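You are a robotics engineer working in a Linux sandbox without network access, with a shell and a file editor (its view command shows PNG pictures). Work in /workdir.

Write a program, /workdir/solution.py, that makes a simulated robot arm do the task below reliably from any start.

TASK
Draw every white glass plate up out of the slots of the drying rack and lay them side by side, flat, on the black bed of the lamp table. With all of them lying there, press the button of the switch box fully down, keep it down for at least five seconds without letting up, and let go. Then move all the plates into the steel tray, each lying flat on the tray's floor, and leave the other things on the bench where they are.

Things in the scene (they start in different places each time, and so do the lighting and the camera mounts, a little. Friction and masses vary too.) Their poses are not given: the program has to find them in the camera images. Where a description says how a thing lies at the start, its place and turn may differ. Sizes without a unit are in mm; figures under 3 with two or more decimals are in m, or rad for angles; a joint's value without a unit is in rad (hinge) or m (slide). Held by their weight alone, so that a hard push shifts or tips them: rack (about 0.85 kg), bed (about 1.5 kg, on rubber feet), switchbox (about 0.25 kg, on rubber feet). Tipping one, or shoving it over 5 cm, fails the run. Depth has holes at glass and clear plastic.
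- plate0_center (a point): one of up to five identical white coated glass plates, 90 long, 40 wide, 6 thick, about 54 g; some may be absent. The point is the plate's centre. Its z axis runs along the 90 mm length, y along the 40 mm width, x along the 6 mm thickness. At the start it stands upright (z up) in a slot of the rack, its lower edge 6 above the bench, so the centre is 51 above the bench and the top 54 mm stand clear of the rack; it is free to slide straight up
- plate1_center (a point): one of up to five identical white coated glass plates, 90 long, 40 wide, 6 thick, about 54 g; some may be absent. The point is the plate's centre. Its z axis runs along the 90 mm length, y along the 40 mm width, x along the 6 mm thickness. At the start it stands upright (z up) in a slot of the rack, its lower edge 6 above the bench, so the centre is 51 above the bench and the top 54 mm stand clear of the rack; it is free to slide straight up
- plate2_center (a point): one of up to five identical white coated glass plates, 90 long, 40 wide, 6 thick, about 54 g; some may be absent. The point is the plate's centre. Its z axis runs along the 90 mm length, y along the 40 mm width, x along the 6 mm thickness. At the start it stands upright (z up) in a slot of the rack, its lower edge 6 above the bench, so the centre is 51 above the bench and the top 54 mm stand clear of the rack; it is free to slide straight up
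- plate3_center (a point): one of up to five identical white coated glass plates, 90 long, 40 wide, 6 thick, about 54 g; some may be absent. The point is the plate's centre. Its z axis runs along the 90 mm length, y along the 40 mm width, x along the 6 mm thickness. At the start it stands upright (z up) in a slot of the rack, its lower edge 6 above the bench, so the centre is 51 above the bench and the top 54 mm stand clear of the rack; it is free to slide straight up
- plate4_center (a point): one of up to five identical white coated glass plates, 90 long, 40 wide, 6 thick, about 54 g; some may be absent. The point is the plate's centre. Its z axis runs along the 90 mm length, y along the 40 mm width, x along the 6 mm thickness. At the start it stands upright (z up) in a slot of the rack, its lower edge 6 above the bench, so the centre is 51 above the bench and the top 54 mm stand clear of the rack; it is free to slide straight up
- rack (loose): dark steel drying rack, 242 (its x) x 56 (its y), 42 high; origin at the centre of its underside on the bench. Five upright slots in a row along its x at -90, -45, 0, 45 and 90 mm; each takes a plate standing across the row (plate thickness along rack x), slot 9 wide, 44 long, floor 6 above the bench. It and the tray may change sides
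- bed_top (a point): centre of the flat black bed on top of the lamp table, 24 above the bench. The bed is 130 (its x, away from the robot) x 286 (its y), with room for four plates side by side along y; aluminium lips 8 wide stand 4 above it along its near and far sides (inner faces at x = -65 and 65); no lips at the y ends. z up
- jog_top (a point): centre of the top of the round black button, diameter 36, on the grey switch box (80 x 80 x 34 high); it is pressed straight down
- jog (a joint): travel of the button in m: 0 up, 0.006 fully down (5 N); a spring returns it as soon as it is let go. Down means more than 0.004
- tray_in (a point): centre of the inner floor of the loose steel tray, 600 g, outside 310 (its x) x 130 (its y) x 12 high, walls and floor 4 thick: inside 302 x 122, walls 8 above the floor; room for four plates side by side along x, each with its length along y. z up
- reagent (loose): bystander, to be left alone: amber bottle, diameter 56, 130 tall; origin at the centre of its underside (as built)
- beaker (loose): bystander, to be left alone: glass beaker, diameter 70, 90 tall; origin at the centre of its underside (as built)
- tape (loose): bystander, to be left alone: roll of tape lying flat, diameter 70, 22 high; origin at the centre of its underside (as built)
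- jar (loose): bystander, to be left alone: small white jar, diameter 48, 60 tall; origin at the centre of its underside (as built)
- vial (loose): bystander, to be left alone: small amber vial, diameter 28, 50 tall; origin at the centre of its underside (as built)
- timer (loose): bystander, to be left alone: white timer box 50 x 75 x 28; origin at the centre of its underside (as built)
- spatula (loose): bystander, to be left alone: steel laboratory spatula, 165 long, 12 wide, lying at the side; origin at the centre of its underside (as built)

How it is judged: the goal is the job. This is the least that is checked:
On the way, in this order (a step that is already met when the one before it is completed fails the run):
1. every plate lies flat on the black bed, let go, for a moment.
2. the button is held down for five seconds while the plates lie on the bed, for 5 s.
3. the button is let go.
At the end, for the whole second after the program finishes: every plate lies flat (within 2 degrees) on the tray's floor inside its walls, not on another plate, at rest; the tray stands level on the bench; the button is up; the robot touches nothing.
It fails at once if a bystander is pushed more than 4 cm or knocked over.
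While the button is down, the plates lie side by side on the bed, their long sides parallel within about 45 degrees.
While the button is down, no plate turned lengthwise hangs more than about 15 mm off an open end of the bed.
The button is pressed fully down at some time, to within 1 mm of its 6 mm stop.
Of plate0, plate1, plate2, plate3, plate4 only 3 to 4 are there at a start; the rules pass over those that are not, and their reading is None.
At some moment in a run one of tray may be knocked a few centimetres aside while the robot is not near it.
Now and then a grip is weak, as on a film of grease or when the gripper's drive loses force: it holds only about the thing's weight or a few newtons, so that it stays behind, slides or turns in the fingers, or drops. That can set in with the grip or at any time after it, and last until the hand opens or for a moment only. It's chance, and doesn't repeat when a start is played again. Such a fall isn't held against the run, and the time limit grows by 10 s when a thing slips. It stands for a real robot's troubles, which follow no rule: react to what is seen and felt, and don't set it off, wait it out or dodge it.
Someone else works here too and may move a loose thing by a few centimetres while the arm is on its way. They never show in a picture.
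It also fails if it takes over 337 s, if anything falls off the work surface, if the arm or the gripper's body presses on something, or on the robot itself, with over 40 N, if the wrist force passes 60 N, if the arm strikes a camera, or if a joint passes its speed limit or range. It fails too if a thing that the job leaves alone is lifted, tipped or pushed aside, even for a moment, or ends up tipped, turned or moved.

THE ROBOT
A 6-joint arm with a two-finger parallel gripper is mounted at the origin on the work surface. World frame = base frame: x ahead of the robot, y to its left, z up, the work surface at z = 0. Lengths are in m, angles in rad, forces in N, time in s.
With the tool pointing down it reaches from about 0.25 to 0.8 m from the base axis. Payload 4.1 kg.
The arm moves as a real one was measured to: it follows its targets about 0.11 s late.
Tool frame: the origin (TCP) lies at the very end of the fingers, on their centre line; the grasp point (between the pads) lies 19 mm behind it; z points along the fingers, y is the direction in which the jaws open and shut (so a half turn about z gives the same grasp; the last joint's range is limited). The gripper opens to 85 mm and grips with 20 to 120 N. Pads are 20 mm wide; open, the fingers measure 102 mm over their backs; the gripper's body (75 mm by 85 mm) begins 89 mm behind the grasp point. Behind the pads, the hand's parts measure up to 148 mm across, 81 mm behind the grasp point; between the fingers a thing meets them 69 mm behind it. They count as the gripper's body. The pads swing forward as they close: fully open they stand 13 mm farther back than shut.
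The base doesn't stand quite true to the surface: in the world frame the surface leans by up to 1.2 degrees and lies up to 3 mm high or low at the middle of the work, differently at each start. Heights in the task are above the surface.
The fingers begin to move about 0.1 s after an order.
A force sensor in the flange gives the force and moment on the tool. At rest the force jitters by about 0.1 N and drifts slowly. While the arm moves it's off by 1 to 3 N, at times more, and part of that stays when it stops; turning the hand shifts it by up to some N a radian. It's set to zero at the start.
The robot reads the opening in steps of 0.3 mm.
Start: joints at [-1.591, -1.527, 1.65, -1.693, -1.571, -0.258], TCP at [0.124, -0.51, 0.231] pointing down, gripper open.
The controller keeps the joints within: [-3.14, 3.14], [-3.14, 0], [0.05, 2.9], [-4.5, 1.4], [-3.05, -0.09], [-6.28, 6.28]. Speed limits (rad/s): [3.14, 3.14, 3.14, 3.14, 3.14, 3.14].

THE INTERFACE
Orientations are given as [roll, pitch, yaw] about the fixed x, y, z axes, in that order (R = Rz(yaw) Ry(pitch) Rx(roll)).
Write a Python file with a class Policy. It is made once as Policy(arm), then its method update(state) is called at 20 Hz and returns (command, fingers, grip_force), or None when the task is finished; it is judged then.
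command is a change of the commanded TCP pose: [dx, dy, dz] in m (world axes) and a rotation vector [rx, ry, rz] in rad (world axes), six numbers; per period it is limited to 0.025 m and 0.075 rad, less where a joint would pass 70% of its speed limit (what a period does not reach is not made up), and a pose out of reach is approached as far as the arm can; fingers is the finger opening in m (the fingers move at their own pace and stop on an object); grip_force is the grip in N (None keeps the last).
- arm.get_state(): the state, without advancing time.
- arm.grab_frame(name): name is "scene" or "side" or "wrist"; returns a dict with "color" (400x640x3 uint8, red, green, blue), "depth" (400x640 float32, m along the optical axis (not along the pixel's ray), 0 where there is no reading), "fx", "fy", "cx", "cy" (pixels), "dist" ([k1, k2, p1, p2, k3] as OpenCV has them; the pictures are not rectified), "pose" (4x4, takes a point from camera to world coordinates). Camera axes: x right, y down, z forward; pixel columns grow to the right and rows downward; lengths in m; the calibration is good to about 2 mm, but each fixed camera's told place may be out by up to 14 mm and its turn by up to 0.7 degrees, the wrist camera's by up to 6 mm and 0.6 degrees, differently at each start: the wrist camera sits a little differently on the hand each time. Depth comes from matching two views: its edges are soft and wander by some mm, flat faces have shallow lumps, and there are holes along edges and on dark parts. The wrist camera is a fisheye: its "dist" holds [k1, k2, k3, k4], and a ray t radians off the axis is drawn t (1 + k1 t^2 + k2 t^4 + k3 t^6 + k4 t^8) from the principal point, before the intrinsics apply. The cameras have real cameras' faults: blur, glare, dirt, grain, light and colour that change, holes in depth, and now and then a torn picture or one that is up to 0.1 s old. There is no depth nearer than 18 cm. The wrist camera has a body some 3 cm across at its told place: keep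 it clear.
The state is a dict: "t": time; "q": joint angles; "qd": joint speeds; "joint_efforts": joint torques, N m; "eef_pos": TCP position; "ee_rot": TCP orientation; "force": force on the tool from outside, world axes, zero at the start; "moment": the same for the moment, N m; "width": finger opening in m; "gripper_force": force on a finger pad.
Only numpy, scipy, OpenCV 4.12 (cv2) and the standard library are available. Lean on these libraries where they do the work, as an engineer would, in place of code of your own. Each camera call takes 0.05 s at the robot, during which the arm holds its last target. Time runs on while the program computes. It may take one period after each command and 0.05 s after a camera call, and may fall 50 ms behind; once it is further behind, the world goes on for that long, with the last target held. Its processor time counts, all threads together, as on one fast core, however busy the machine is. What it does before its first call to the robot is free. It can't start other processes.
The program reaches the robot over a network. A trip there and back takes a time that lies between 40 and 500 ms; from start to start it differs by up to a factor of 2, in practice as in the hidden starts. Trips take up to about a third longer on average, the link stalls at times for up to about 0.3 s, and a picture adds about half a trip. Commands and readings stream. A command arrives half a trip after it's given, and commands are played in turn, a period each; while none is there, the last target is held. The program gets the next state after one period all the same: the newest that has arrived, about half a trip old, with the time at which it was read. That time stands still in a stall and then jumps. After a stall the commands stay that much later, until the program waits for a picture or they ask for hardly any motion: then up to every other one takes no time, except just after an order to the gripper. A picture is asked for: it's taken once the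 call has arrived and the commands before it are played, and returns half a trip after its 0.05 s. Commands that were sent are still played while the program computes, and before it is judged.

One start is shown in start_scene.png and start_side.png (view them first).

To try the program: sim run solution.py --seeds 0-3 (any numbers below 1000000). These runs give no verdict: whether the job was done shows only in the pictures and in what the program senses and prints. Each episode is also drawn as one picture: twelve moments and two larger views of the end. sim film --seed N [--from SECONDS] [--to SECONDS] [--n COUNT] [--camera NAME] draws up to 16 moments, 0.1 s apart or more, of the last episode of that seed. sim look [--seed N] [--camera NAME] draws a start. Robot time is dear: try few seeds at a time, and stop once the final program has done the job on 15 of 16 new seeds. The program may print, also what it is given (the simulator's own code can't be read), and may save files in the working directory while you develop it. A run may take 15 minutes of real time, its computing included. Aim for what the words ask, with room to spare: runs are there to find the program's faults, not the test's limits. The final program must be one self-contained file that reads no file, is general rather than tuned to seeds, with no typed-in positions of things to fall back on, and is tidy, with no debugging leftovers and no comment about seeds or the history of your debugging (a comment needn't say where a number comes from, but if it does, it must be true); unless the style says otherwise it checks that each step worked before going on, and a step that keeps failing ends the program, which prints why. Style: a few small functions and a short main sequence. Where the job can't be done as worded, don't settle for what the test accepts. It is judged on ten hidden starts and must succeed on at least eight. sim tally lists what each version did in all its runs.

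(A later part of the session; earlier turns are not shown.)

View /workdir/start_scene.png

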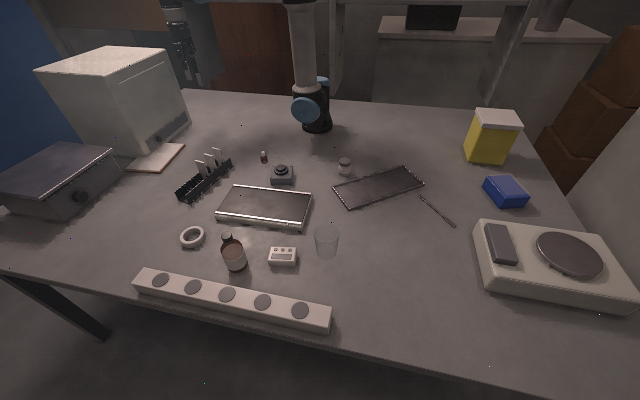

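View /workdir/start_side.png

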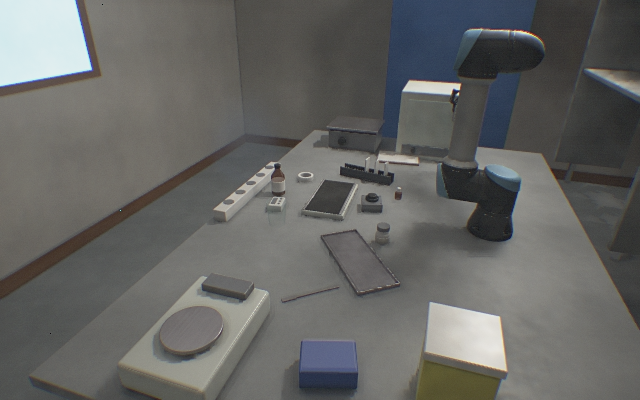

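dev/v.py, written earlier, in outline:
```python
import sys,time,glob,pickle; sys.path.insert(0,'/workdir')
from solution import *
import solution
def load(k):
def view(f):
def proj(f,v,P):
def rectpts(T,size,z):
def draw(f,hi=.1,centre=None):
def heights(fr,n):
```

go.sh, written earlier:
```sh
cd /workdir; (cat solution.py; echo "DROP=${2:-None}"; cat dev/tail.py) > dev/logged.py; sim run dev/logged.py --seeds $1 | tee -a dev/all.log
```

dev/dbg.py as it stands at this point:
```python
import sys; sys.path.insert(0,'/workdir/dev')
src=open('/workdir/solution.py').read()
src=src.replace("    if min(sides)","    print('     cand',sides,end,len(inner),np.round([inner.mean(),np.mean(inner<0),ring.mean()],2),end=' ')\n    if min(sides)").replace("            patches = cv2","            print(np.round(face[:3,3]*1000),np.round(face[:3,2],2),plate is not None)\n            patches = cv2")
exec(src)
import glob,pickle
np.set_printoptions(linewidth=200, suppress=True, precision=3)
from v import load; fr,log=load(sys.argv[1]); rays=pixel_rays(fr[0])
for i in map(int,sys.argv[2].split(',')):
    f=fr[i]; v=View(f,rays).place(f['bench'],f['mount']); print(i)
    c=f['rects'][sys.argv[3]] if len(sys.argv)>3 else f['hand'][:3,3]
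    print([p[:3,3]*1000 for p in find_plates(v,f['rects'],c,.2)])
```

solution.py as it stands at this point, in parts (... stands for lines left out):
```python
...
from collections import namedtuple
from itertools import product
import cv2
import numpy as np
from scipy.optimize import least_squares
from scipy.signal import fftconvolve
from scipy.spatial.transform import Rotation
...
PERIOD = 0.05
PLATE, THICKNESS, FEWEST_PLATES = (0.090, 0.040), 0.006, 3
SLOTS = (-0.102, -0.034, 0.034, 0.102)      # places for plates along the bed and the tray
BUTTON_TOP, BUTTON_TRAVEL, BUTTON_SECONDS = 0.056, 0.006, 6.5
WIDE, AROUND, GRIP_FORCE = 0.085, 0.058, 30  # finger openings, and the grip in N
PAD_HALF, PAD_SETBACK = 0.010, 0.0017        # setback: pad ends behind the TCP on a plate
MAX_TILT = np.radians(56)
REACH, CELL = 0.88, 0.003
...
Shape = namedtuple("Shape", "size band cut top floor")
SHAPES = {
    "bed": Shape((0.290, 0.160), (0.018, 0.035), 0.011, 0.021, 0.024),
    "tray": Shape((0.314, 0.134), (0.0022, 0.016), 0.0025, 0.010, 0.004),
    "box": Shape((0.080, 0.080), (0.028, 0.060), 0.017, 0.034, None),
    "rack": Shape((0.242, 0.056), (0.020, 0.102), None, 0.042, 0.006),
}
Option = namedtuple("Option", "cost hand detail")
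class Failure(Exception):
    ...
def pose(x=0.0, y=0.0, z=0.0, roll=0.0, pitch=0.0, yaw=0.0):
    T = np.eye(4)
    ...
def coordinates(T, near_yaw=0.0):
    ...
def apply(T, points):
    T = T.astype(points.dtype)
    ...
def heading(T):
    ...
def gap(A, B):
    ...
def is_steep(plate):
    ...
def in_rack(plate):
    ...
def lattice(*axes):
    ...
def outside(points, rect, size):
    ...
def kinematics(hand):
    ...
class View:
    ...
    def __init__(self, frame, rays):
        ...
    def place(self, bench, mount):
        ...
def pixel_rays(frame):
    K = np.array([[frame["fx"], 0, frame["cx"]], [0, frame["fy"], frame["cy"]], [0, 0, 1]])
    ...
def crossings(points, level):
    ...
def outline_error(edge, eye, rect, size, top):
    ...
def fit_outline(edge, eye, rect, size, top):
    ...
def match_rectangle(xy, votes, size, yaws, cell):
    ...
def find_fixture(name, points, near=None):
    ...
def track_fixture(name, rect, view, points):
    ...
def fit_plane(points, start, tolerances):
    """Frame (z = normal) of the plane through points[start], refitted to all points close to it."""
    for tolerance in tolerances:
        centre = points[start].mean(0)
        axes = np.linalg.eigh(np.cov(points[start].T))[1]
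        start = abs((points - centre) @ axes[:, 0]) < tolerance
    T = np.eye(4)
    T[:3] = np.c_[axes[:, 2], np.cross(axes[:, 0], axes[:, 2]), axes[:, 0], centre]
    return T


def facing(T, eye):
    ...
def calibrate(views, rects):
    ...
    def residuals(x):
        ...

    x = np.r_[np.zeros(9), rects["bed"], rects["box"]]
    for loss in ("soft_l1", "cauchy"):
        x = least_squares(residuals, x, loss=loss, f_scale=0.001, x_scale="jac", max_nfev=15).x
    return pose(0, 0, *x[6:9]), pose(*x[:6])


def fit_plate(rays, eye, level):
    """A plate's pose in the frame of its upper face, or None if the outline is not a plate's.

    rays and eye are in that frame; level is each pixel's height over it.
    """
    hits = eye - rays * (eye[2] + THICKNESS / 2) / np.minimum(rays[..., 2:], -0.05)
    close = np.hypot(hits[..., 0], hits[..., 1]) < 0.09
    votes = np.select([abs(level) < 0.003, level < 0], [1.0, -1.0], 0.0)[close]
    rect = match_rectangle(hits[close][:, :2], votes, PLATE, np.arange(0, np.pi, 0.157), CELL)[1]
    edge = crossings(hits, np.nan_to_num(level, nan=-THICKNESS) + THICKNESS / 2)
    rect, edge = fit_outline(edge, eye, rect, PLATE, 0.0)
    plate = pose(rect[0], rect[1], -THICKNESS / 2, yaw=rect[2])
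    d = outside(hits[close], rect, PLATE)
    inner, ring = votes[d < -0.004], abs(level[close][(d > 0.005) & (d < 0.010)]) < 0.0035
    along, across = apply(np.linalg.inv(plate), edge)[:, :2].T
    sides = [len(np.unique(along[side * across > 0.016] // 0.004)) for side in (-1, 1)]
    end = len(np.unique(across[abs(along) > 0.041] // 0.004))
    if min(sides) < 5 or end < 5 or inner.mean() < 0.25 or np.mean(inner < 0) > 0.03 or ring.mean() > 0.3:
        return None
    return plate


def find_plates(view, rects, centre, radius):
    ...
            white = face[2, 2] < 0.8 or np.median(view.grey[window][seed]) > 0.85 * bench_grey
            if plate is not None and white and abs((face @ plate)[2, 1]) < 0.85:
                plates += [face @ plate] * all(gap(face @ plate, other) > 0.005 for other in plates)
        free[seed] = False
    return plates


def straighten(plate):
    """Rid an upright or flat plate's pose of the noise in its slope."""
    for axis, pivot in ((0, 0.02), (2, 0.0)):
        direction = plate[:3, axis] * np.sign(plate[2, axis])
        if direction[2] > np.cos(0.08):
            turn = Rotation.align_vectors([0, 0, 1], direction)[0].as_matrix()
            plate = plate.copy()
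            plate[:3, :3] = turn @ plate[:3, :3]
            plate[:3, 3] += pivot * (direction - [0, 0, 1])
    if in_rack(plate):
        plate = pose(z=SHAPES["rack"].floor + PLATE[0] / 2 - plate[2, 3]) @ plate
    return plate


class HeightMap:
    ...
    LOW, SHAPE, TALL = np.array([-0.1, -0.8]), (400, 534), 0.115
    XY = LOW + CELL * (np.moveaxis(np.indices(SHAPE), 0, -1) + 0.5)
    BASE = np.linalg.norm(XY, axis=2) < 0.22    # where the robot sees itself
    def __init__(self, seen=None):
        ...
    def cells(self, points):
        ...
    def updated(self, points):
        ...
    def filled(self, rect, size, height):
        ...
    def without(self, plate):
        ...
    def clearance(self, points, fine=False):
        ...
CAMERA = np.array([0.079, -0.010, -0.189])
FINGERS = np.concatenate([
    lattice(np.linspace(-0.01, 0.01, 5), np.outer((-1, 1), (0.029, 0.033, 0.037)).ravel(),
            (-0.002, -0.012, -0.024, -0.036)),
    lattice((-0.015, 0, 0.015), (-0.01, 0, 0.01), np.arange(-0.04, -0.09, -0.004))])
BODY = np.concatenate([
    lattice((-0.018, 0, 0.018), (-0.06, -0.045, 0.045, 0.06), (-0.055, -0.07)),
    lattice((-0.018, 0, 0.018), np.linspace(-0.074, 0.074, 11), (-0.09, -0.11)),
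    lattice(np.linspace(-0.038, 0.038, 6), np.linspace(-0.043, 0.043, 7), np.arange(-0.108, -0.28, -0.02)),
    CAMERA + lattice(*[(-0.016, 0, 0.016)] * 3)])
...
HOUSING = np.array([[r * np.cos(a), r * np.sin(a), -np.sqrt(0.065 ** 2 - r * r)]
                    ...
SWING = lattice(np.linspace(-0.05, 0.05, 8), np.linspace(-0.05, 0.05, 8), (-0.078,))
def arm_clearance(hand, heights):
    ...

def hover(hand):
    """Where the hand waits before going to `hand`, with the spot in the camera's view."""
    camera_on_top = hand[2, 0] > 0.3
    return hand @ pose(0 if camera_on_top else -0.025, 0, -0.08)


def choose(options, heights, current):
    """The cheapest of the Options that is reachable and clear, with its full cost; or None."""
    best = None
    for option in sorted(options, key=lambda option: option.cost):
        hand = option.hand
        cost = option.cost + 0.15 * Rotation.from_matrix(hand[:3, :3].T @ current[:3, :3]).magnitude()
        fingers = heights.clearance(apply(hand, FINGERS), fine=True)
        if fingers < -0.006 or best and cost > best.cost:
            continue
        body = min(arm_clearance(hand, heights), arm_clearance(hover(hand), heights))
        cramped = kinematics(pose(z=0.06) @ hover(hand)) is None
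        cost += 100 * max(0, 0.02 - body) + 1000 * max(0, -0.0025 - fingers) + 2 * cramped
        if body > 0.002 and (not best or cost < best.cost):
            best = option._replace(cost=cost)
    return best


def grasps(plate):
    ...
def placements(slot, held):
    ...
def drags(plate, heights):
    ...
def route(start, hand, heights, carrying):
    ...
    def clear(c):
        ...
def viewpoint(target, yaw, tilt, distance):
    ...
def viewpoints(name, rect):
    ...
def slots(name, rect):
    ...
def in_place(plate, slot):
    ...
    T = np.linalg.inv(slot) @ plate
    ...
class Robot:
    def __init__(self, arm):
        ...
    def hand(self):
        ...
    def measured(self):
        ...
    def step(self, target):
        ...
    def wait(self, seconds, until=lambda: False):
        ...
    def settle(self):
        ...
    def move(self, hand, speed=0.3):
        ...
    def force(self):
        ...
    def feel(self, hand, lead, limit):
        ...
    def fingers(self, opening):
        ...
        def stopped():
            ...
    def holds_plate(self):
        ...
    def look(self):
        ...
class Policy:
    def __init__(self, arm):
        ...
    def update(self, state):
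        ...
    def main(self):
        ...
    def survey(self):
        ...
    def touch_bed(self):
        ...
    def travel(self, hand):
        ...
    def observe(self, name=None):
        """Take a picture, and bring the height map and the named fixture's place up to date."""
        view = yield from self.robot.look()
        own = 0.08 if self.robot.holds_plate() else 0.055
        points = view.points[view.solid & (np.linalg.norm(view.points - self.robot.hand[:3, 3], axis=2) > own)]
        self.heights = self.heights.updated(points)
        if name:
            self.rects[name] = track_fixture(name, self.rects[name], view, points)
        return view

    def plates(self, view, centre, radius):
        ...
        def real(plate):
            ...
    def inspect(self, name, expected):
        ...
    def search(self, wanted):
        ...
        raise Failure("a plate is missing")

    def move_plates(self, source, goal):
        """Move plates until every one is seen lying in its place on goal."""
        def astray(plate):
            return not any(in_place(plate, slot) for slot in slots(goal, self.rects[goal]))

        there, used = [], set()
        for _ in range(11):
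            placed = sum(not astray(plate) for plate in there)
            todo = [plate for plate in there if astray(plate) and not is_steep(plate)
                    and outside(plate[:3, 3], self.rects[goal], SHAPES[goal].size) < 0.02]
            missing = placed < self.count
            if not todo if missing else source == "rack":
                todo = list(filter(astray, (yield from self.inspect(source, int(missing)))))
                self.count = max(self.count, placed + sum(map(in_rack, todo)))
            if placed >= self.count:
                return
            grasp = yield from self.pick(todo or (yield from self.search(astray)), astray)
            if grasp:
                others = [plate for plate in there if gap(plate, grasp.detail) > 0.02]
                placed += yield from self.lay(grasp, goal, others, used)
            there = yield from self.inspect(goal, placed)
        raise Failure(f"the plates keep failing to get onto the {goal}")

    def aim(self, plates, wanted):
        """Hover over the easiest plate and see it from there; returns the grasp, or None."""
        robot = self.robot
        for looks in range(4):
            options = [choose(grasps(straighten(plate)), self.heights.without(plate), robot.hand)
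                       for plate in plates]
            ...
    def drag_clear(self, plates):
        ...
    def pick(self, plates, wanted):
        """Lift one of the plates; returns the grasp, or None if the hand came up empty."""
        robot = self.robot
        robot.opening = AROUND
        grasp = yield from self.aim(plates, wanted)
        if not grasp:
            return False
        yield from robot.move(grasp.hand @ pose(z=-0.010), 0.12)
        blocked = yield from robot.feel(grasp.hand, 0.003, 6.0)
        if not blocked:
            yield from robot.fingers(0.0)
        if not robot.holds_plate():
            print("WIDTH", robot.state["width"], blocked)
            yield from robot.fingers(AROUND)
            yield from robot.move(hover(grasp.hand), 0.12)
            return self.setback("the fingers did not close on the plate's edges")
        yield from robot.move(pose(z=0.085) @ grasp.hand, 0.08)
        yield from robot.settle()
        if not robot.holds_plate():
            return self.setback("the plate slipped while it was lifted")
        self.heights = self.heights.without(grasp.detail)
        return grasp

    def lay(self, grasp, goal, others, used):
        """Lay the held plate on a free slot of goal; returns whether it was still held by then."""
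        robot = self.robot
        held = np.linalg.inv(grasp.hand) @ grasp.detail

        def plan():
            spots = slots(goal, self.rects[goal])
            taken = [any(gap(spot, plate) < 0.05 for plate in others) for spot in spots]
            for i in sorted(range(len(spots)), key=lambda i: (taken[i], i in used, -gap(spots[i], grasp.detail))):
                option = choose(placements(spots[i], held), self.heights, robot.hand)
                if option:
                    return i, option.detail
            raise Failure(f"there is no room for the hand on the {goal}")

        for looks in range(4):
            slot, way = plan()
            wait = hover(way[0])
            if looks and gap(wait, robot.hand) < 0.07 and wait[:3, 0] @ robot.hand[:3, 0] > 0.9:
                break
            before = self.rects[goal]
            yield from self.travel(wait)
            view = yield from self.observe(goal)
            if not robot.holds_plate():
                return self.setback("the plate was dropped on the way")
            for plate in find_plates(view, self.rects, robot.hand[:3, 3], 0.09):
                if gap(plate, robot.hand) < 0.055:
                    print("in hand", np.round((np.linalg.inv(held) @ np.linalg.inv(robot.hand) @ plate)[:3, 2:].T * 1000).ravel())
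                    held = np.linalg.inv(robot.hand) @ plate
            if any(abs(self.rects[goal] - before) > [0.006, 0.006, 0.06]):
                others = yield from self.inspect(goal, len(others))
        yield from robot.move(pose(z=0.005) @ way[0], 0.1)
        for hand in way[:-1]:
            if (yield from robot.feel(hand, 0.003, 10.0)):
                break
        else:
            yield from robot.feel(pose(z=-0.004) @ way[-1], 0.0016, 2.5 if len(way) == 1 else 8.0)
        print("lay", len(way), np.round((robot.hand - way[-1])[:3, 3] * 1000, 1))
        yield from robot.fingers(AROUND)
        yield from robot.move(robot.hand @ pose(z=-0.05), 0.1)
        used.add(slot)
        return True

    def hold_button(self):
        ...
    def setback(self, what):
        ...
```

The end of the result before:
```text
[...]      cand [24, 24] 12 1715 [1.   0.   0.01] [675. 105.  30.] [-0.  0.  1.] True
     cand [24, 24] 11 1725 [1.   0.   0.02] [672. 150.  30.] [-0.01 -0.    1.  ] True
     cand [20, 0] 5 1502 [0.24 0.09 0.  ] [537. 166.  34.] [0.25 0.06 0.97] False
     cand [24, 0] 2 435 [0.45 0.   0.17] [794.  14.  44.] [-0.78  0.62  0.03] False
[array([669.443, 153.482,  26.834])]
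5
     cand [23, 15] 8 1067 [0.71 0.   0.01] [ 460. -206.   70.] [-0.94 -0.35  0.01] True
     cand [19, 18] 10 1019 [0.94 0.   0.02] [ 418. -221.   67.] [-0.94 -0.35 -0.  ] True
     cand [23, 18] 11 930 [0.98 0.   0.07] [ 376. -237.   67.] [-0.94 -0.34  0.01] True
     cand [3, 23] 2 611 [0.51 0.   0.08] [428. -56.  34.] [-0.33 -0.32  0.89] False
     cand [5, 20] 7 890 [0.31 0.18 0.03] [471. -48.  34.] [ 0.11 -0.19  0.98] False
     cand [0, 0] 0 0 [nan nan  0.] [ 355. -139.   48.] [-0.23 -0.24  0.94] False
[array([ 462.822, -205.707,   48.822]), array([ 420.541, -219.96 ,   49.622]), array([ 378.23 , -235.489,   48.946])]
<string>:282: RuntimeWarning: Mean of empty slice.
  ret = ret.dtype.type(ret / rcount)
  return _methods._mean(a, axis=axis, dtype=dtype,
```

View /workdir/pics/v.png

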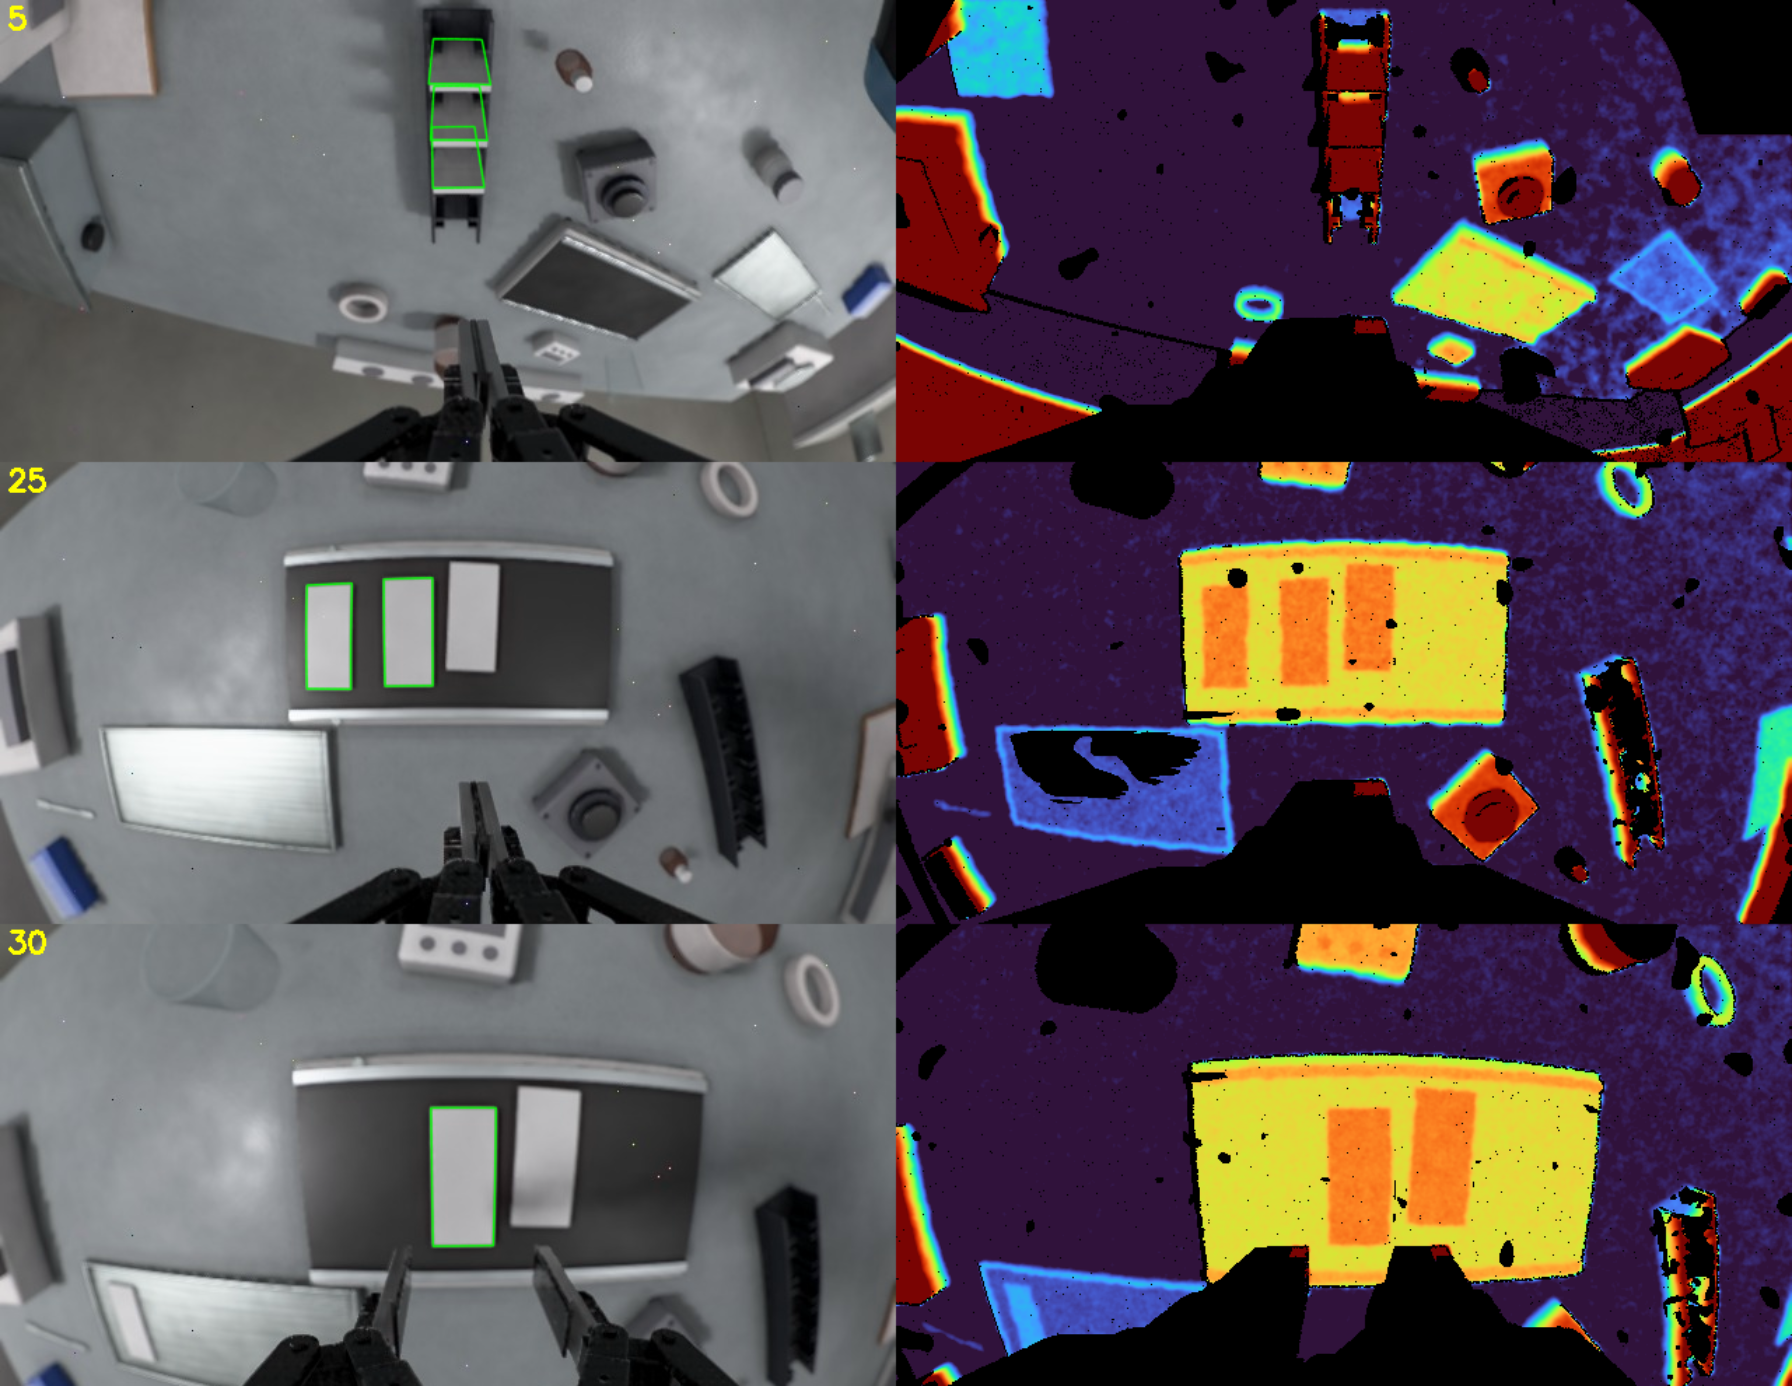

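```bash
cd /workdir; python3 - <<'E'
s=open('solution.py').read()
def rep(a,b):
    global s
    assert s.count(a)==1,(s.count(a),a); s=s.replace(a,b)
a=s.index("def fit_plate("); b=s.index("def straighten")
s=s[:a]+'''def fit_plate(rays, eye, level, patch):
    """The pose of a plate in the frame of its face, or None if the outline is not a plate's.

    rays and eye are in that frame, level is each pixel's height over it, and patch marks the
    pixels of the face.
    """
    hits = eye - rays * (eye[2] + THICKNESS / 2) / np.minimum(rays[..., 2:], -0.05)
    close = np.hypot(hits[..., 0], hits[..., 1]) < 0.09
    votes = np.select([level < -0.003, patch], [-1.0, 1.0], 0.0)[close]
    rect = match_rectangle(hits[close][:, :2], votes, PLATE, np.arange(0, np.pi, 0.157), CELL)[1]
    edge = crossings(hits, np.nan_to_num(level, nan=-THICKNESS) + THICKNESS / 2)
    rect, edge = fit_outline(edge, eye, rect, PLATE, 0.0)
    plate = pose(rect[0], rect[1], -THICKNESS / 2, yaw=rect[2])
    d = outside(hits[close], rect, PLATE)
    inner, ring = votes[d < -0.004], abs(level[close][(d > 0.005) & (d < 0.010)]) < 0.0035
    if len(inner) < 100 or np.mean(inner < 0) > 0.03:
        return None
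    along, across = apply(np.linalg.inv(plate), edge)[:, :2].T
    sides = [0.004 * len(np.unique(along[sign * across > 0.016] // 0.004)) for sign in (-1, 1)]
    ends = [0.004 * len(np.unique(across[sign * along > 0.041] // 0.004)) for sign in (-1, 1)]
    alone = min(sides) > 0.018 and max(ends) > 0.018 and inner.mean() > 0.25 and ring.mean() < 0.3
    against_another = max(sides) > 0.06 and min(ends) > 0.026 and inner.mean() > 0.8 and ring.mean() < 0.5
    return plate if alone or against_another else None


def find_plates(view, rects, centre, radius):
    """Plates in any pose within radius of centre: light, flat patches with a plate's outline."""
    P, eye = view.points, view.camera[:3, 3]
    near = np.hypot(P[..., 0] - centre[0], P[..., 1] - centre[1]) < radius
    bare = abs(P[..., 2]) < 0.003
    bench_grey = np.median(view.grey[bare])
    height = P[..., 2] - min(0, np.median(np.r_[0, P[bare & near, 2]]))     # in case depth reads low
    todo = near & (height > 0.0035) & (height < 0.25) & (view.grey > 0.3 * bench_grey)
    for name in ("bed", "tray", "rack"):
        shape = SHAPES[name]
        todo &= (outside(P, rects[name], shape.size) > 0.003) | (height > shape.floor + 0.0035)
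    plates = []
    for _ in range(20):
        room = cv2.distanceTransform(np.uint8(todo), cv2.DIST_L2, 3) * np.nan_to_num(view.local[..., 2])
        row, col = np.unravel_index(room.argmax(), room.shape)
        if room[row, col] < 1.8:    # pixels times metres: about 6 mm
            break
        window = np.s_[max(row - 120, 0):row + 120, max(col - 120, 0):col + 120]
        Q, free = P[window], todo[window]
        distance = np.linalg.norm(Q - P[row, col], axis=2)
        seed = done = free & (distance < 0.012)
        if seed.sum() > 20:
            around = distance < 0.04
            face = facing(fit_plane(Q[around], seed[around], (0.002, 0.0015, 0.001, 0.001)), eye)
            Q = apply(np.linalg.inv(face), Q)
            labels = cv2.connectedComponents(np.uint8(free & (abs(Q[..., 2]) < 0.0045)))[1]
            done = patch = np.isin(labels, labels[seed & (labels > 0)])
            plate = None
            if face[2, 2] < 0.8 or np.median(view.grey[window][seed]) > 0.85 * bench_grey:
                rays = view.rays[window] @ view.camera[:3, :3].T @ face[:3, :3]
                plate = fit_plate(rays, apply(np.linalg.inv(face), eye), Q[..., 2], patch & (Q[..., 2] < 0.003))
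            if plate is not None:
                done = patch & (outside(Q, (*plate[:2, 3], heading(plate)), PLATE) < 0.004)
                plate = face @ plate
                if abs(plate[2, 1]) < 0.85 and all(gap(plate, other) > 0.005 for other in plates):
                    plates.append(plate)
        free[done | seed] = False
    return plates


'''+s[b:]
rep('''    for tolerance in tolerances:
        centre = points[start].mean(0)
        axes = np.linalg.eigh(np.cov(points[start].T))[1]
        start = abs((points - centre) @ axes[:, 0]) < tolerance
''','''    for tolerance in tolerances:
        centre = points[start].mean(0)
        axes = np.linalg.eigh(np.cov(points[start].T))[1]
        start = abs((points - centre) @ axes[:, 0]) < tolerance
        if start.sum() < 10:
            break
''')
rep('''def choose(options, heights, current):
    """The cheapest of the Options that is reachable and clear, with its full cost; or None."""''','''def choose(options, heights, current, doubt=0.003):
    """The cheapest of the Options that is reachable and clear, with its full cost; or None.

    doubt is how far the height map may seem to reach into the fingers.
    """''')
rep("if fingers < -0.006 or","if fingers < -doubt or")
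rep("1000 * max(0, -0.0025 - fingers)","500 * max(0, -0.0015 - fingers)")
rep("choose(placements(spots[i], held), self.heights, robot.hand)","choose(placements(spots[i], held), self.heights, robot.hand, doubt=0.008)")
rep('''        self.heights = self.heights.updated(points)
        if name:''','''        self.heights = self.heights.updated(points[np.linalg.norm(points - view.camera[:3, 3], axis=1) < 0.55])
        if name:''')
a=s.index("        there, used = [], set()"); b=s.index("    def aim(")
s=s[:a]+'''        there, used = [], set()
        for _ in range(12):
            placed = sum(not astray(plate) for plate in there)
            todo = misplaced = [plate for plate in there if placed < self.count and astray(plate)
                                and outside(plate[:3, 3], self.rects[goal], SHAPES[goal].size) < 0.02]
            if not misplaced and (placed < self.count or source == "rack"):
                todo = list(filter(astray, (yield from self.inspect(source, int(placed < self.count)))))
                self.count = max(self.count, placed + sum(map(in_rack, todo)))
            if placed >= self.count:
                return
            grasp = yield from self.pick(todo or (yield from self.search(astray)), astray)
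            if grasp:
                others = [plate for plate in there if gap(plate, grasp.detail) > 0.005]
                placed += yield from self.lay(grasp, goal, others, used)
            if grasp or misplaced:
                there = yield from self.inspect(goal, placed)
        raise Failure(f"the plates keep failing to get onto the {goal}")

'''+s[b:]
rep('''            print("WIDTH", robot.state["width"], blocked)
            yield from robot.fingers(AROUND)
            yield from robot.move(hover(grasp.hand), 0.12)
''','''            yield from robot.fingers(AROUND)
            yield from robot.move(hover(grasp.hand), 0.12)
            if blocked:
                yield from self.drag_clear([grasp.detail])
''')
open('solution.py','w').write(s)
s=open('dev/dbg.py').read()
s=s[:s.index("src=src.replace")]+'''src=src.replace("    return plate if alone","    print('    cand',np.round(sides,3),np.round(ends,3),np.round([inner.mean(),ring.mean()],2),alone,against_another)\\n    return plate if alone")\n'''+s[s.index("exec(src)"):]
open('dev/dbg.py','w').write(s)
s=open('dev/tail.py').read()
s+='''
if globals().get('SLANTS'):
    import inspect as _i
    _g=grasps; _lay=Policy.lay; _n=[0]
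    def grasps(plate):
        for o in _g(plate):
            if is_steep(plate) and _n[0]<len(SLANTS):
                if o.cost>1: continue
                piv=o.hand@pose(-PAD_HALF,0,-PAD_SETBACK); 
                o=o._replace(hand=piv@pose(pitch=-np.radians(SLANTS[_n[0]]-45))@np.linalg.inv(piv)@o.hand@pose(z=.002))
            yield o
    def lay(self,*a):
        r=yield from _lay(self,*a); _n[0]+=1; return r
    Policy.lay=lay
'''
open('dev/tail.py','w').write(s)
E
cat > dev/reg.py <<'E'
import sys; sys.path.insert(0,'/workdir/dev')
from v import *
class R: pass
for k in sys.argv[1:]:
    fr,log=load(k); P=Policy.__new__(Policy); P.at_start=heights(fr,3); P.robot=R(); out=[]
    for i,f in enumerate(fr):
        if 'inspect' not in f['stack']: continue
        v=view(f); P.rects=fr[min(i+1,len(fr)-1)]['rects']; P.robot.hand=f['hand']; c=apply(f['hand'],CAMERA+[0,0,.36]); n=min(P.rects,key=lambda n:np.hypot(*(P.rects[n][:2]-c[:2]))+9*(n=='box'))
        out.append('%d%s:%s'%(i,n[0],','.join('%.0f'%(p[2,3]*1e3) for p in P.plates(v,P.rects[n],.2))))
    print(k,' '.join(out))
E
export OMP_NUM_THREADS=1; python3 dev/reg.py 5667 2685 5717 & python3 dev/reg.py 7886 & python3 dev/reg.py 1475 8974 & python3 dev/reg.py 8224 9024; wait
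bash dev/go.sh 13,17,18,19 "None;SLANTS=(65,85)"
```

```text
8224 5r:51,51,51 8b:27 9r:51,52 12b:27,3 13r:52,4 16b:28,28 17r:51 20b:27,27,27 21r: 23b:27,27,28 24t: 25b:27,27,27 28t:6 29b:27,27 32t:6 33b:27,3 36t:6,6 37b:27 40t:6,5,6
9024 5r:49,49,50 8b:28 9r:48 12b:28 13r:1,50 15b:28 16r:1,49 19b:28,28 20r:2 23b:28,28,28 24r: 26b:28,28,28 29t:7 30b:28,28 33t:7,7 34b:28 37t:7,7,8
1475 5r:51,51,51 8b:28 9r:51,51 12b:28,4 13r:4,52 14b:29,4 15r:51,4 18b:28,3,28 19r:4 21b:29,29,4 22r:4 26b:28,29,29 27r: 29b:29,28,29 30t: 31b:28,28,28 34t:11 37t:7 38b:28,28 41t:7,6 42b:28 45t:7,7,6
8974 5r:51,51,52 8b: 10b:28 11r:50,52 14b:28,28 15r:50 18b:28,28,28 19r: 21b:28,28,28 24t: 26t:6 27b:28,28 30t:6,6 31b:28 34t:6,6,6 35b:
7886 5r:48,49,48,48 7b: 8r:48,48,48,49 11b: 12r:48,48,48,1 14b: 15r:49,49,48,1 18b:27 19r:48,48,49 22b:27,27 23r:50,49 26b:27,27 27r:48,0 30b:27,27,27 31r:48 34b:27,27,27,27 35r: 37b:27,27,27,27 38t: 39b:27,27,27,27 42t:7 43b:27,27,27 46t:7,7 47b:27,27 50t:7,8 51b:27,27 53t:7,7 54b:27,27 56t:7,7 57b:27,27 59t:7,7 60b:27,27 62t:7,7 63b:27,27 65t:7,7 66b:27,27 68t:7,7 69b:27,27 72t:7,7
5667 5r:50,49 8b:27 9r:49,50 12b:27 13r:50,4 16b:27,27 17r:50 20b:27,27,27 21r: 23b:28,27,27 24t:30 25b:27,27,27 28t:7 29b:27,27 31t:7 32b:27,27 34t:7 35b:27,27 37t:7 38b:27,27 40t:7 41b:27,27 44t:7 45b:27,27 47t:7 48b:27,27 50t:7 51b:27,27 53t:7 54b:27,27 56t:7
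2685 5r:48,48,48 8b:27 9r:50,48 12b:28,27 13r:50 16b:28,28,27 17r:
5717 5r:51,52,51 8b: 10b:28 11r:51,52 13b:28 17b:28 18b:28 19b:28 20r:52,51 23b:28,27 24r:51 27b:28,28,28 28r: 30b:28,28,28 33t: 35t:7 36b:28,28 39t:7,7 40b:28 43t:7,7,7
seed 13: ran (31.92 s, 2.67 s of it while the program computed)
  peaks (forces smoothed over 0.04 s; joint_speed as a share of its limit): {'wrist_N': 18.6, 'joint_speed': 0.49}; upsets: ['bed was moved 32 mm at 11.8 s']
  printed:
      0.0-  9.4 f3 survey {'bed': [0.642, 0.113, 1.47], 'tray': [0.492, 0.413, 1.4], 'box': [0.447, -0.032, 2.31], 'rack': [0.462, -0.212, 0.35]}
      9.4- 17.8 f4 touch_bed [-2.7 -1.   4.1]
     17.8- 20.1 f5 inspect ['rack'][ 0.458 -0.207  0.35 ] (463 -206 48.5 nz0.007) (378 -235 49.2 nz0.005) (420 -220 49.5 nz0.004)
     20.1- 20.1 f5 drag_clear 
    At 20 s no plate had room for the fingers; trying again.
     20.1- 20.1 f5 pick FAILED
     20.1- 21.1 f6 inspect ['rack'][ 0.464 -0.204  0.35 ] (463 -206 48.3 nz0.012) (420 -219 49.1 nz0.014) (378 -234 48.7 nz0.004)
     21.1- 21.1 f6 drag_clear 
    At 21 s no plate had room for the fingers; trying again.
     21.1- 21.1 f6 pick FAILED
     21.1- 22.1 f7 inspect ['rack'][ 0.459 -0.206  0.35 ] (463 -206 49.0 nz0.009) (378 -235 49.0 nz0.012) (420 -220 49.0 nz0.005)
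     22.1- 22.1 f7 drag_clear 
    At 22 s no plate had room for the fingers; trying again.
     22.1- 22.1 f7 pick FAILED
     22.1- 23.1 f8 inspect ['rack'][ 0.465 -0.203  0.35 ] (461 -202 48.3 nz0.022) (420 -219 49.4 nz0.015) (378 -235 48.1 nz0.006)
     23.1- 23.1 f8 drag_clear 
    At 23 s no plate had room for the fingers; trying again.
     23.1- 23.1 f8 pick FAILED
     23.1- 24.1 f9 inspect ['rack'][ 0.46  -0.206  0.35 ] (463 -205 49.4 nz0.005) (420 -219 49.4 nz0.009) (378 -235 48.4 nz0.015)
     24.1- 24.1 f9 drag_clear 
    At 24 s no plate had room for the fingers; trying again.
     24.1- 24.1 f9 pick FAILED
     24.1- 25.0 f10 inspect ['rack'][ 0.461 -0.206  0.35 ] (463 -206 48.1 nz0.009) (419 -218 49.3 nz0.011) (378 -235 49.2 nz0.005)
     25.0- 25.0 f10 drag_clear 
    At 25 s no plate had room for the fingers; trying again.
     25.0- 25.0 f10 pick FAILED
     25.0- 25.9 f11 inspect ['rack'][ 0.462 -0.204  0.35 ] (463 -206 49.0 nz0.013) (378 -235 48.7 nz0.007) (420 -219 49.6 nz0.005)
     25.9- 25.9 f11 drag_clear 
    At 26 s no plate had room for the fingers; trying again.
     25.9- 25.9 f11 pick FAILED
     25.9- 26.8 f12 inspect ['rack'][ 0.458 -0.206  0.35 ] (462 -203 48.9 nz0.006) (420 -220 49.3 nz0.008) (378 -235 48.4 nz0.011)
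     26.8- 26.8 f12 drag_clear 
    At 27 s no plate had room for the fingers; trying again.
     26.8- 26.8 f12 pick FAILED
     26.8- 27.7 f13 inspect ['rack'][ 0.463 -0.206  0.35 ] (463 -205 48.8 nz0.001) (420 -219 49.3 nz0.004) (378 -235 48.8 nz0.008)
     27.7- 27.7 f13 drag_clear 
    At 28 s no plate had room for the fingers; trying again.
     27.7- 27.7 f13 pick FAILED
     27.7- 28.6 f14 inspect ['rack'][ 0.464 -0.204  0.35 ] (463 -206 48.5 nz0.016) (420 -220 49.5 nz0.009) (378 -236 48.4 nz0.008)
     28.6- 28.6 f14 drag_clear 
    At 29 s no plate had room for the fingers; trying again.
     28.6- 28.6 f14 pick FAILED
     28.6- 29.5 f15 inspect ['rack'][ 0.459 -0.206  0.35 ] (463 -205 49.1 nz0.009) (378 -235 49.2 nz0.012) (420 -220 49.0 nz-0.000)
     29.5- 29.5 f15 drag_clear 
    At 30 s no plate had room for the fingers; trying again.
     29.5- 29.5 f15 pick FAILED
     29.5- 30.5 f16 inspect ['rack'][ 0.464 -0.204  0.35 ] (462 -202 48.3 nz0.008) (420 -220 49.2 nz0.009) (378 -235 48.0 nz0.001)
     30.5- 30.5 f16 drag_clear 
    At 30 s no plate had room for the fingers; trying again.
     30.5- 30.5 f16 pick FAILED
    Stopped at 30 s: the plates keep failing to get onto the bed
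    /workdir/data/run_600503552.pkl real 80
seed 17: ran (31.67 s, 2.27 s of it while the program computed)
  peaks (forces smoothed over 0.04 s; joint_speed as a share of its limit): {'wrist_N': 16.65, 'joint_speed': 0.49}; upsets: ['tray knocked at 21.6 s']
  printed:
      0.0-  9.2 f3 survey {'bed': [0.631, -0.112, 1.61], 'tray': [0.391, -0.337, 2.73], 'box': [0.426, -0.092, 2.87], 'rack': [0.486, 0.208, 3.01]}
      9.2- 16.8 f4 touch_bed [1.  3.2 3.9]
     16.8- 20.8 f5 inspect ['rack'][0.484 0.208 3.01 ] (529 200 50.9 nz0.005) (440 213 51.1 nz0.007) (574 197 52.0 nz0.020) (395 220 50.7 nz0.007)
     20.8- 20.8 f5 drag_clear 
    At 21 s no plate had room for the fingers; trying again.
     20.8- 20.8 f5 pick FAILED
     20.8- 21.7 f6 inspect ['rack'][0.481 0.207 3.01 ] (573 197 51.2 nz0.031) (529 201 50.8 nz-0.002) (395 219 51.4 nz0.006) (440 212 51.5 nz0.001)
     21.7- 21.7 f6 drag_clear 
    At 22 s no plate had room for the fingers; trying again.
     21.7- 21.7 f6 pick FAILED
     21.7- 22.6 f7 inspect ['rack'][0.484 0.207 3.01 ] (529 201 51.7 nz-0.003) (440 213 51.2 nz0.002) (574 197 51.1 nz-0.000) (395 220 50.9 nz0.003)
     22.6- 22.6 f7 drag_clear 
    At 23 s no plate had room for the fingers; trying again.
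     22.6- 22.6 f7 pick FAILED
     22.6- 23.4 f8 inspect ['rack'][0.481 0.207 3.01 ] (529 200 51.5 nz0.004) (440 213 51.4 nz0.000) (574 196 51.1 nz0.016) (395 219 51.5 nz0.007)
     23.4- 23.4 f8 drag_clear 
    At 23 s no plate had room for the fingers; trying again.
     23.4- 23.4 f8 pick FAILED
     23.4- 24.3 f9 inspect ['rack'][0.483 0.206 3.01 ] (529 200 51.2 nz0.009) (440 213 51.6 nz0.005) (574 197 51.2 nz0.001) (395 220 51.1 nz0.000)
     24.3- 24.3 f9 drag_clear 
    At 24 s no plate had room for the fingers; trying again.
     24.3- 24.3 f9 pick FAILED
     24.3- 25.1 f10 inspect ['rack'][0.486 0.206 3.01 ] (571 197 48.9 nz0.134) (529 201 51.1 nz-0.004) (440 213 51.8 nz0.005) (395 219 50.9 nz0.007)
     25.1- 25.1 f10 drag_clear 
    At 25 s no plate had room for the fingers; trying again.
     25.1- 25.1 f10 pick FAILED
     25.1- 25.9 f11 inspect ['rack'][0.488 0.205 3.01 ] (574 196 51.2 nz0.019) (529 200 51.3 nz-0.006) (440 213 50.9 nz0.007) (395 219 51.0 nz0.004)
     25.9- 25.9 f11 drag_clear 
    At 26 s no plate had room for the fingers; trying again.
     25.9- 25.9 f11 pick FAILED
     25.9- 26.8 f12 inspect ['rack'][0.49  0.205 3.01 ] (529 200 51.2 nz-0.002) (574 197 51.2 nz0.023) (440 213 51.6 nz0.010) (395 219 51.3 nz0.007)
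     26.8- 26.8 f12 drag_clear 
    At 27 s no plate had room for the fingers; trying again.
     26.8- 26.8 f12 pick FAILED
     26.8- 27.6 f13 inspect ['rack'][0.497 0.204 3.01 ] (574 197 51.0 nz0.034) (440 213 50.8 nz0.004) (395 219 51.3 nz0.001) (529 200 50.5 nz0.001)
     27.6- 27.6 f13 drag_clear 
    At 28 s no plate had room for the fingers; trying again.
     27.6- 27.6 f13 pick FAILED
     27.6- 28.5 f14 inspect ['rack'][0.499 0.204 3.01 ] (573 197 50.8 nz0.033) (529 199 51.4 nz-0.005) (440 214 51.6 nz-0.003) (395 219 51.0 nz0.007)
     28.5- 28.5 f14 drag_clear 
    At 29 s no plate had room for the fingers; trying again.
     28.5- 28.5 f14 pick FAILED
     28.5- 29.3 f15 inspect ['rack'][0.502 0.204 3.01 ] (529 200 50.9 nz-0.007) (574 197 50.2 nz0.026) (440 213 51.5 nz0.001) (395 220 51.3 nz0.012)
     29.3- 29.3 f15 drag_clear 
    At 29 s no plate had room for the fingers; trying again.
     29.3- 29.3 f15 pick FAILED
     29.3- 30.2 f16 inspect ['rack'][0.5   0.204 3.01 ] (574 197 51.3 nz0.018) (529 200 51.4 nz-0.009) (440 213 51.6 nz-0.001) (395 220 51.2 nz0.005)
     30.2- 30.2 f16 drag_clear 
    At 30 s no plate had room for the fingers; trying again.
     30.2- 30.2 f16 pick FAILED
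    Stopped at 30 s: the plates keep failing to get onto the bed
    /workdir/data/run_599599144.pkl real 79
seed 18: ran (33.77 s, 2.36 s of it while the program computed)
  peaks (forces smoothed over 0.04 s; joint_speed as a share of its limit): {'wrist_N': 17.46, 'joint_speed': 0.5}; upsets: ['bed was moved 35 mm at 12.4 s', 'tray knocked at 22.4 s']
  printed:
      0.0-  9.7 f3 survey {'bed': [0.629, -0.046, 1.54], 'tray': [0.454, 0.459, 0.98], 'box': [0.514, 0.174, 1.54], 'rack': [0.464, -0.436, 3.01]}
      9.7- 17.2 f4 touch_bed [-1.1 -3.5  0.7]
     17.2- 21.9 f5 inspect ['rack'][ 0.461 -0.432  3.07 ] (509 -437 49.5 nz0.009) (419 -428 49.0 nz0.005) (554 -439 47.6 nz-0.008)
     21.9- 21.9 f5 drag_clear 
    At 22 s no plate had room for the fingers; trying again.
     21.9- 21.9 f5 pick FAILED
     21.9- 22.9 f6 inspect ['rack'][ 0.464 -0.435  3.01 ] (509 -438 49.3 nz0.000) (419 -425 49.6 nz0.007) (554 -438 48.0 nz0.011)
     22.9- 22.9 f6 drag_clear 
    At 23 s no plate had room for the fingers; trying again.
     22.9- 22.9 f6 pick FAILED
     22.9- 23.8 f7 inspect ['rack'][ 0.465 -0.435  3.01 ] (509 -437 48.8 nz0.005) (419 -427 48.4 nz-0.002) (554 -439 47.8 nz-0.002)
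     23.8- 23.8 f7 drag_clear 
    At 24 s no plate had room for the fingers; trying again.
     23.8- 23.8 f7 pick FAILED
     23.8- 24.8 f8 inspect ['rack'][ 0.467 -0.435  3.01 ] (509 -437 49.0 nz0.003) (419 -427 48.5 nz0.005) (554 -439 47.7 nz-0.009)
     24.8- 24.8 f8 drag_clear 
    At 25 s no plate had room for the fingers; trying again.
     24.8- 24.8 f8 pick FAILED
     24.8- 25.8 f9 inspect ['rack'][ 0.462 -0.435  3.01 ] (553 -438 47.2 nz0.051) (419 -427 48.4 nz0.006) (509 -437 48.3 nz0.002)
     25.8- 25.8 f9 drag_clear 
    At 26 s no plate had room for the fingers; trying again.
     25.8- 25.8 f9 pick FAILED
     25.8- 26.7 f10 inspect ['rack'][ 0.463 -0.435  3.01 ] (509 -437 49.0 nz0.002) (419 -427 48.9 nz0.008) (555 -440 48.2 nz-0.014)
     26.7- 26.7 f10 drag_clear 
    At 27 s no plate had room for the fingers; trying again.
     26.7- 26.7 f10 pick FAILED
     26.7- 27.6 f11 inspect ['rack'][ 0.465 -0.435  3.01 ] (553 -438 47.0 nz0.039) (509 -437 48.7 nz0.010) (419 -428 48.9 nz0.003)
     27.6- 27.6 f11 drag_clear 
    At 28 s no plate had room for the fingers; trying again.
     27.6- 27.6 f11 pick FAILED
     27.6- 28.5 f12 inspect ['rack'][ 0.466 -0.435  3.01 ] (509 -438 49.3 nz0.013) (419 -427 48.6 nz0.002) (554 -439 47.5 nz0.004)
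     28.5- 28.5 f12 drag_clear 
    At 28 s no plate had room for the fingers; trying again.
     28.5- 28.5 f12 pick FAILED
     28.5- 29.4 f13 inspect ['rack'][ 0.461 -0.435  3.01 ] (509 -437 49.2 nz0.002) (419 -428 48.8 nz0.003) (554 -438 48.0 nz-0.010)
     29.4- 29.4 f13 drag_clear 
    At 29 s no plate had room for the fingers; trying again.
     29.4- 29.4 f13 pick FAILED
     29.4- 30.4 f14 inspect ['rack'][ 0.462 -0.434  3.01 ] (509 -437 48.3 nz0.011) (419 -428 48.5 nz0.002) (554 -439 48.9 nz0.015)
     30.4- 30.4 f14 drag_clear 
    At 30 s no plate had room for the fingers; trying again.
     30.4- 30.4 f14 pick FAILED
     30.4- 31.2 f15 inspect ['rack'][ 0.467 -0.435  3.01 ] (554 -439 46.9 nz0.012) (509 -436 48.9 nz0.008) (419 -427 48.7 nz0.004)
     31.2- 31.2 f15 drag_clear 
    At 31 s no plate had room for the fingers; trying again.
     31.2- 31.2 f15 pick FAILED
     31.2- 32.2 f16 inspect ['rack'][ 0.463 -0.435  3.01 ] (509 -436 48.2 nz0.008) (419 -428 48.3 nz0.005) (554 -439 48.0 nz0.006)
     32.2- 32.2 f16 drag_clear 
    At 32 s no plate had room for the fingers; trying again.
     32.2- 32.2 f16 pick FAILED
    Stopped at 32 s: the plates keep failing to get onto the bed
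    /workdir/data/run_605441488.pkl real 84
seed 19: ran (32.13 s, 1.96 s of it while the program computed)
  peaks (forces smoothed over 0.04 s; joint_speed as a share of its limit): {'wrist_N': 18.25, 'joint_speed': 0.49}; upsets: ['tray knocked at 8.7 s']
  printed:
      0.0-  9.3 f3 survey {'bed': [0.624, -0.003, 1.61], 'tray': [0.389, 0.467, 0.21], 'box': [0.439, -0.043, 1.54], 'rack': [0.494, -0.328, 3.08]}
      9.3- 16.3 f4 touch_bed [ 2.3 -2.   0.3]
     16.3- 21.0 f5 inspect ['rack'][ 0.495 -0.325  3.02 ] (584 -335 47.8 nz-0.008) (495 -324 48.5 nz0.018) (451 -319 48.9 nz0.007)
     21.0- 21.0 f5 drag_clear 
    At 21 s no plate had room for the fingers; trying again.
     21.0- 21.0 f5 pick FAILED
     21.0- 21.9 f6 inspect ['rack'][ 0.495 -0.324  3.02 ] (495 -323 49.0 nz-0.001) (584 -335 46.7 nz0.008) (451 -318 49.0 nz0.019)
     21.9- 21.9 f6 drag_clear 
    At 22 s no plate had room for the fingers; trying again.
     21.9- 21.9 f6 pick FAILED
     21.9- 22.7 f7 inspect ['rack'][ 0.495 -0.322  3.02 ] (585 -335 46.3 nz-0.003) (495 -325 48.5 nz0.017) (451 -319 48.4 nz0.009)
     22.7- 22.7 f7 drag_clear 
    At 23 s no plate had room for the fingers; trying again.
     22.7- 22.7 f7 pick FAILED
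     22.7- 23.6 f8 inspect ['rack'][ 0.5   -0.325  3.02 ] (584 -336 45.7 nz-0.002) (451 -319 47.9 nz0.006) (495 -321 49.2 nz0.017)
     23.6- 23.6 f8 drag_clear 
    At 24 s no plate had room for the fingers; trying again.
     23.6- 23.6 f8 pick FAILED
     23.6- 24.5 f9 inspect ['rack'][ 0.492 -0.324  3.02 ] (584 -336 46.9 nz0.001) (495 -324 48.5 nz0.011) (450 -322 49.8 nz0.005)
     24.5- 24.5 f9 drag_clear 
    At 24 s no plate had room for the fingers; trying again.
     24.5- 24.5 f9 pick FAILED
     24.5- 25.4 f10 inspect ['rack'][ 0.492 -0.323  3.02 ] (495 -324 48.4 nz0.021) (585 -335 46.2 nz-0.014) (451 -319 48.0 nz0.011)
     25.4- 25.4 f10 drag_clear 
    At 25 s no plate had room for the fingers; trying again.
     25.4- 25.4 f10 pick FAILED
     25.4- 26.2 f11 inspect ['rack'][ 0.499 -0.326  3.02 ] (584 -334 47.3 nz0.009) (451 -319 47.8 nz0.012) (495 -323 48.3 nz0.014)
     26.2- 26.2 f11 drag_clear 
    At 26 s no plate had room for the fingers; trying again.
     26.2- 26.2 f11 pick FAILED
     26.2- 27.1 f12 inspect ['rack'][ 0.495 -0.324  3.02 ] (495 -323 48.7 nz0.006) (451 -319 48.8 nz0.011) (585 -335 46.4 nz0.003)
     27.1- 27.1 f12 drag_clear 
    At 27 s no plate had room for the fingers; trying again.
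     27.1- 27.1 f12 pick FAILED
     27.1- 28.0 f13 inspect ['rack'][ 0.49  -0.323  3.02 ] (585 -335 46.8 nz-0.005) (451 -319 48.6 nz0.010) (495 -325 48.7 nz0.016)
     28.0- 28.0 f13 drag_clear 
    At 28 s no plate had room for the fingers; trying again.
     28.0- 28.0 f13 pick FAILED
     28.0- 28.9 f14 inspect ['rack'][ 0.496 -0.326  3.02 ] (584 -336 46.3 nz0.002) (495 -324 48.4 nz0.014) (450 -320 47.8 nz0.012)
     28.9- 28.9 f14 drag_clear 
    At 29 s no plate had room for the fingers; trying again.
     28.9- 28.9 f14 pick FAILED
     28.9- 29.8 f15 inspect ['rack'][ 0.496 -0.324  3.02 ] (495 -322 48.4 nz0.013) (585 -335 47.5 nz-0.012) (451 -319 48.5 nz0.013)
     29.8- 29.8 f15 drag_clear 
    At 30 s no plate had room for the fingers; trying again.
     29.8- 29.8 f15 pick FAILED
     29.8- 30.7 f16 inspect ['rack'][ 0.498 -0.327  3.02 ] (495 -322 47.9 nz0.012) (585 -335 47.6 nz0.005) (451 -318 48.8 nz0.008)
     30.7- 30.7 f16 drag_clear 
    At 31 s no plate had room for the fingers; trying again.
     30.7- 30.7 f16 pick FAILED
    Stopped at 31 s: the plates keep failing to get onto the bed
    /workdir/data/run_598255791.pkl real 77
seed 13 drawn, picture: /workdir/pics/film_26_13.png
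seed 17 drawn, picture: /workdir/pics/film_26_17.png
seed 18 drawn, picture: /workdir/pics/film_26_18.png
seed 19 drawn, picture: /workdir/pics/film_26_19.png
4 run
```

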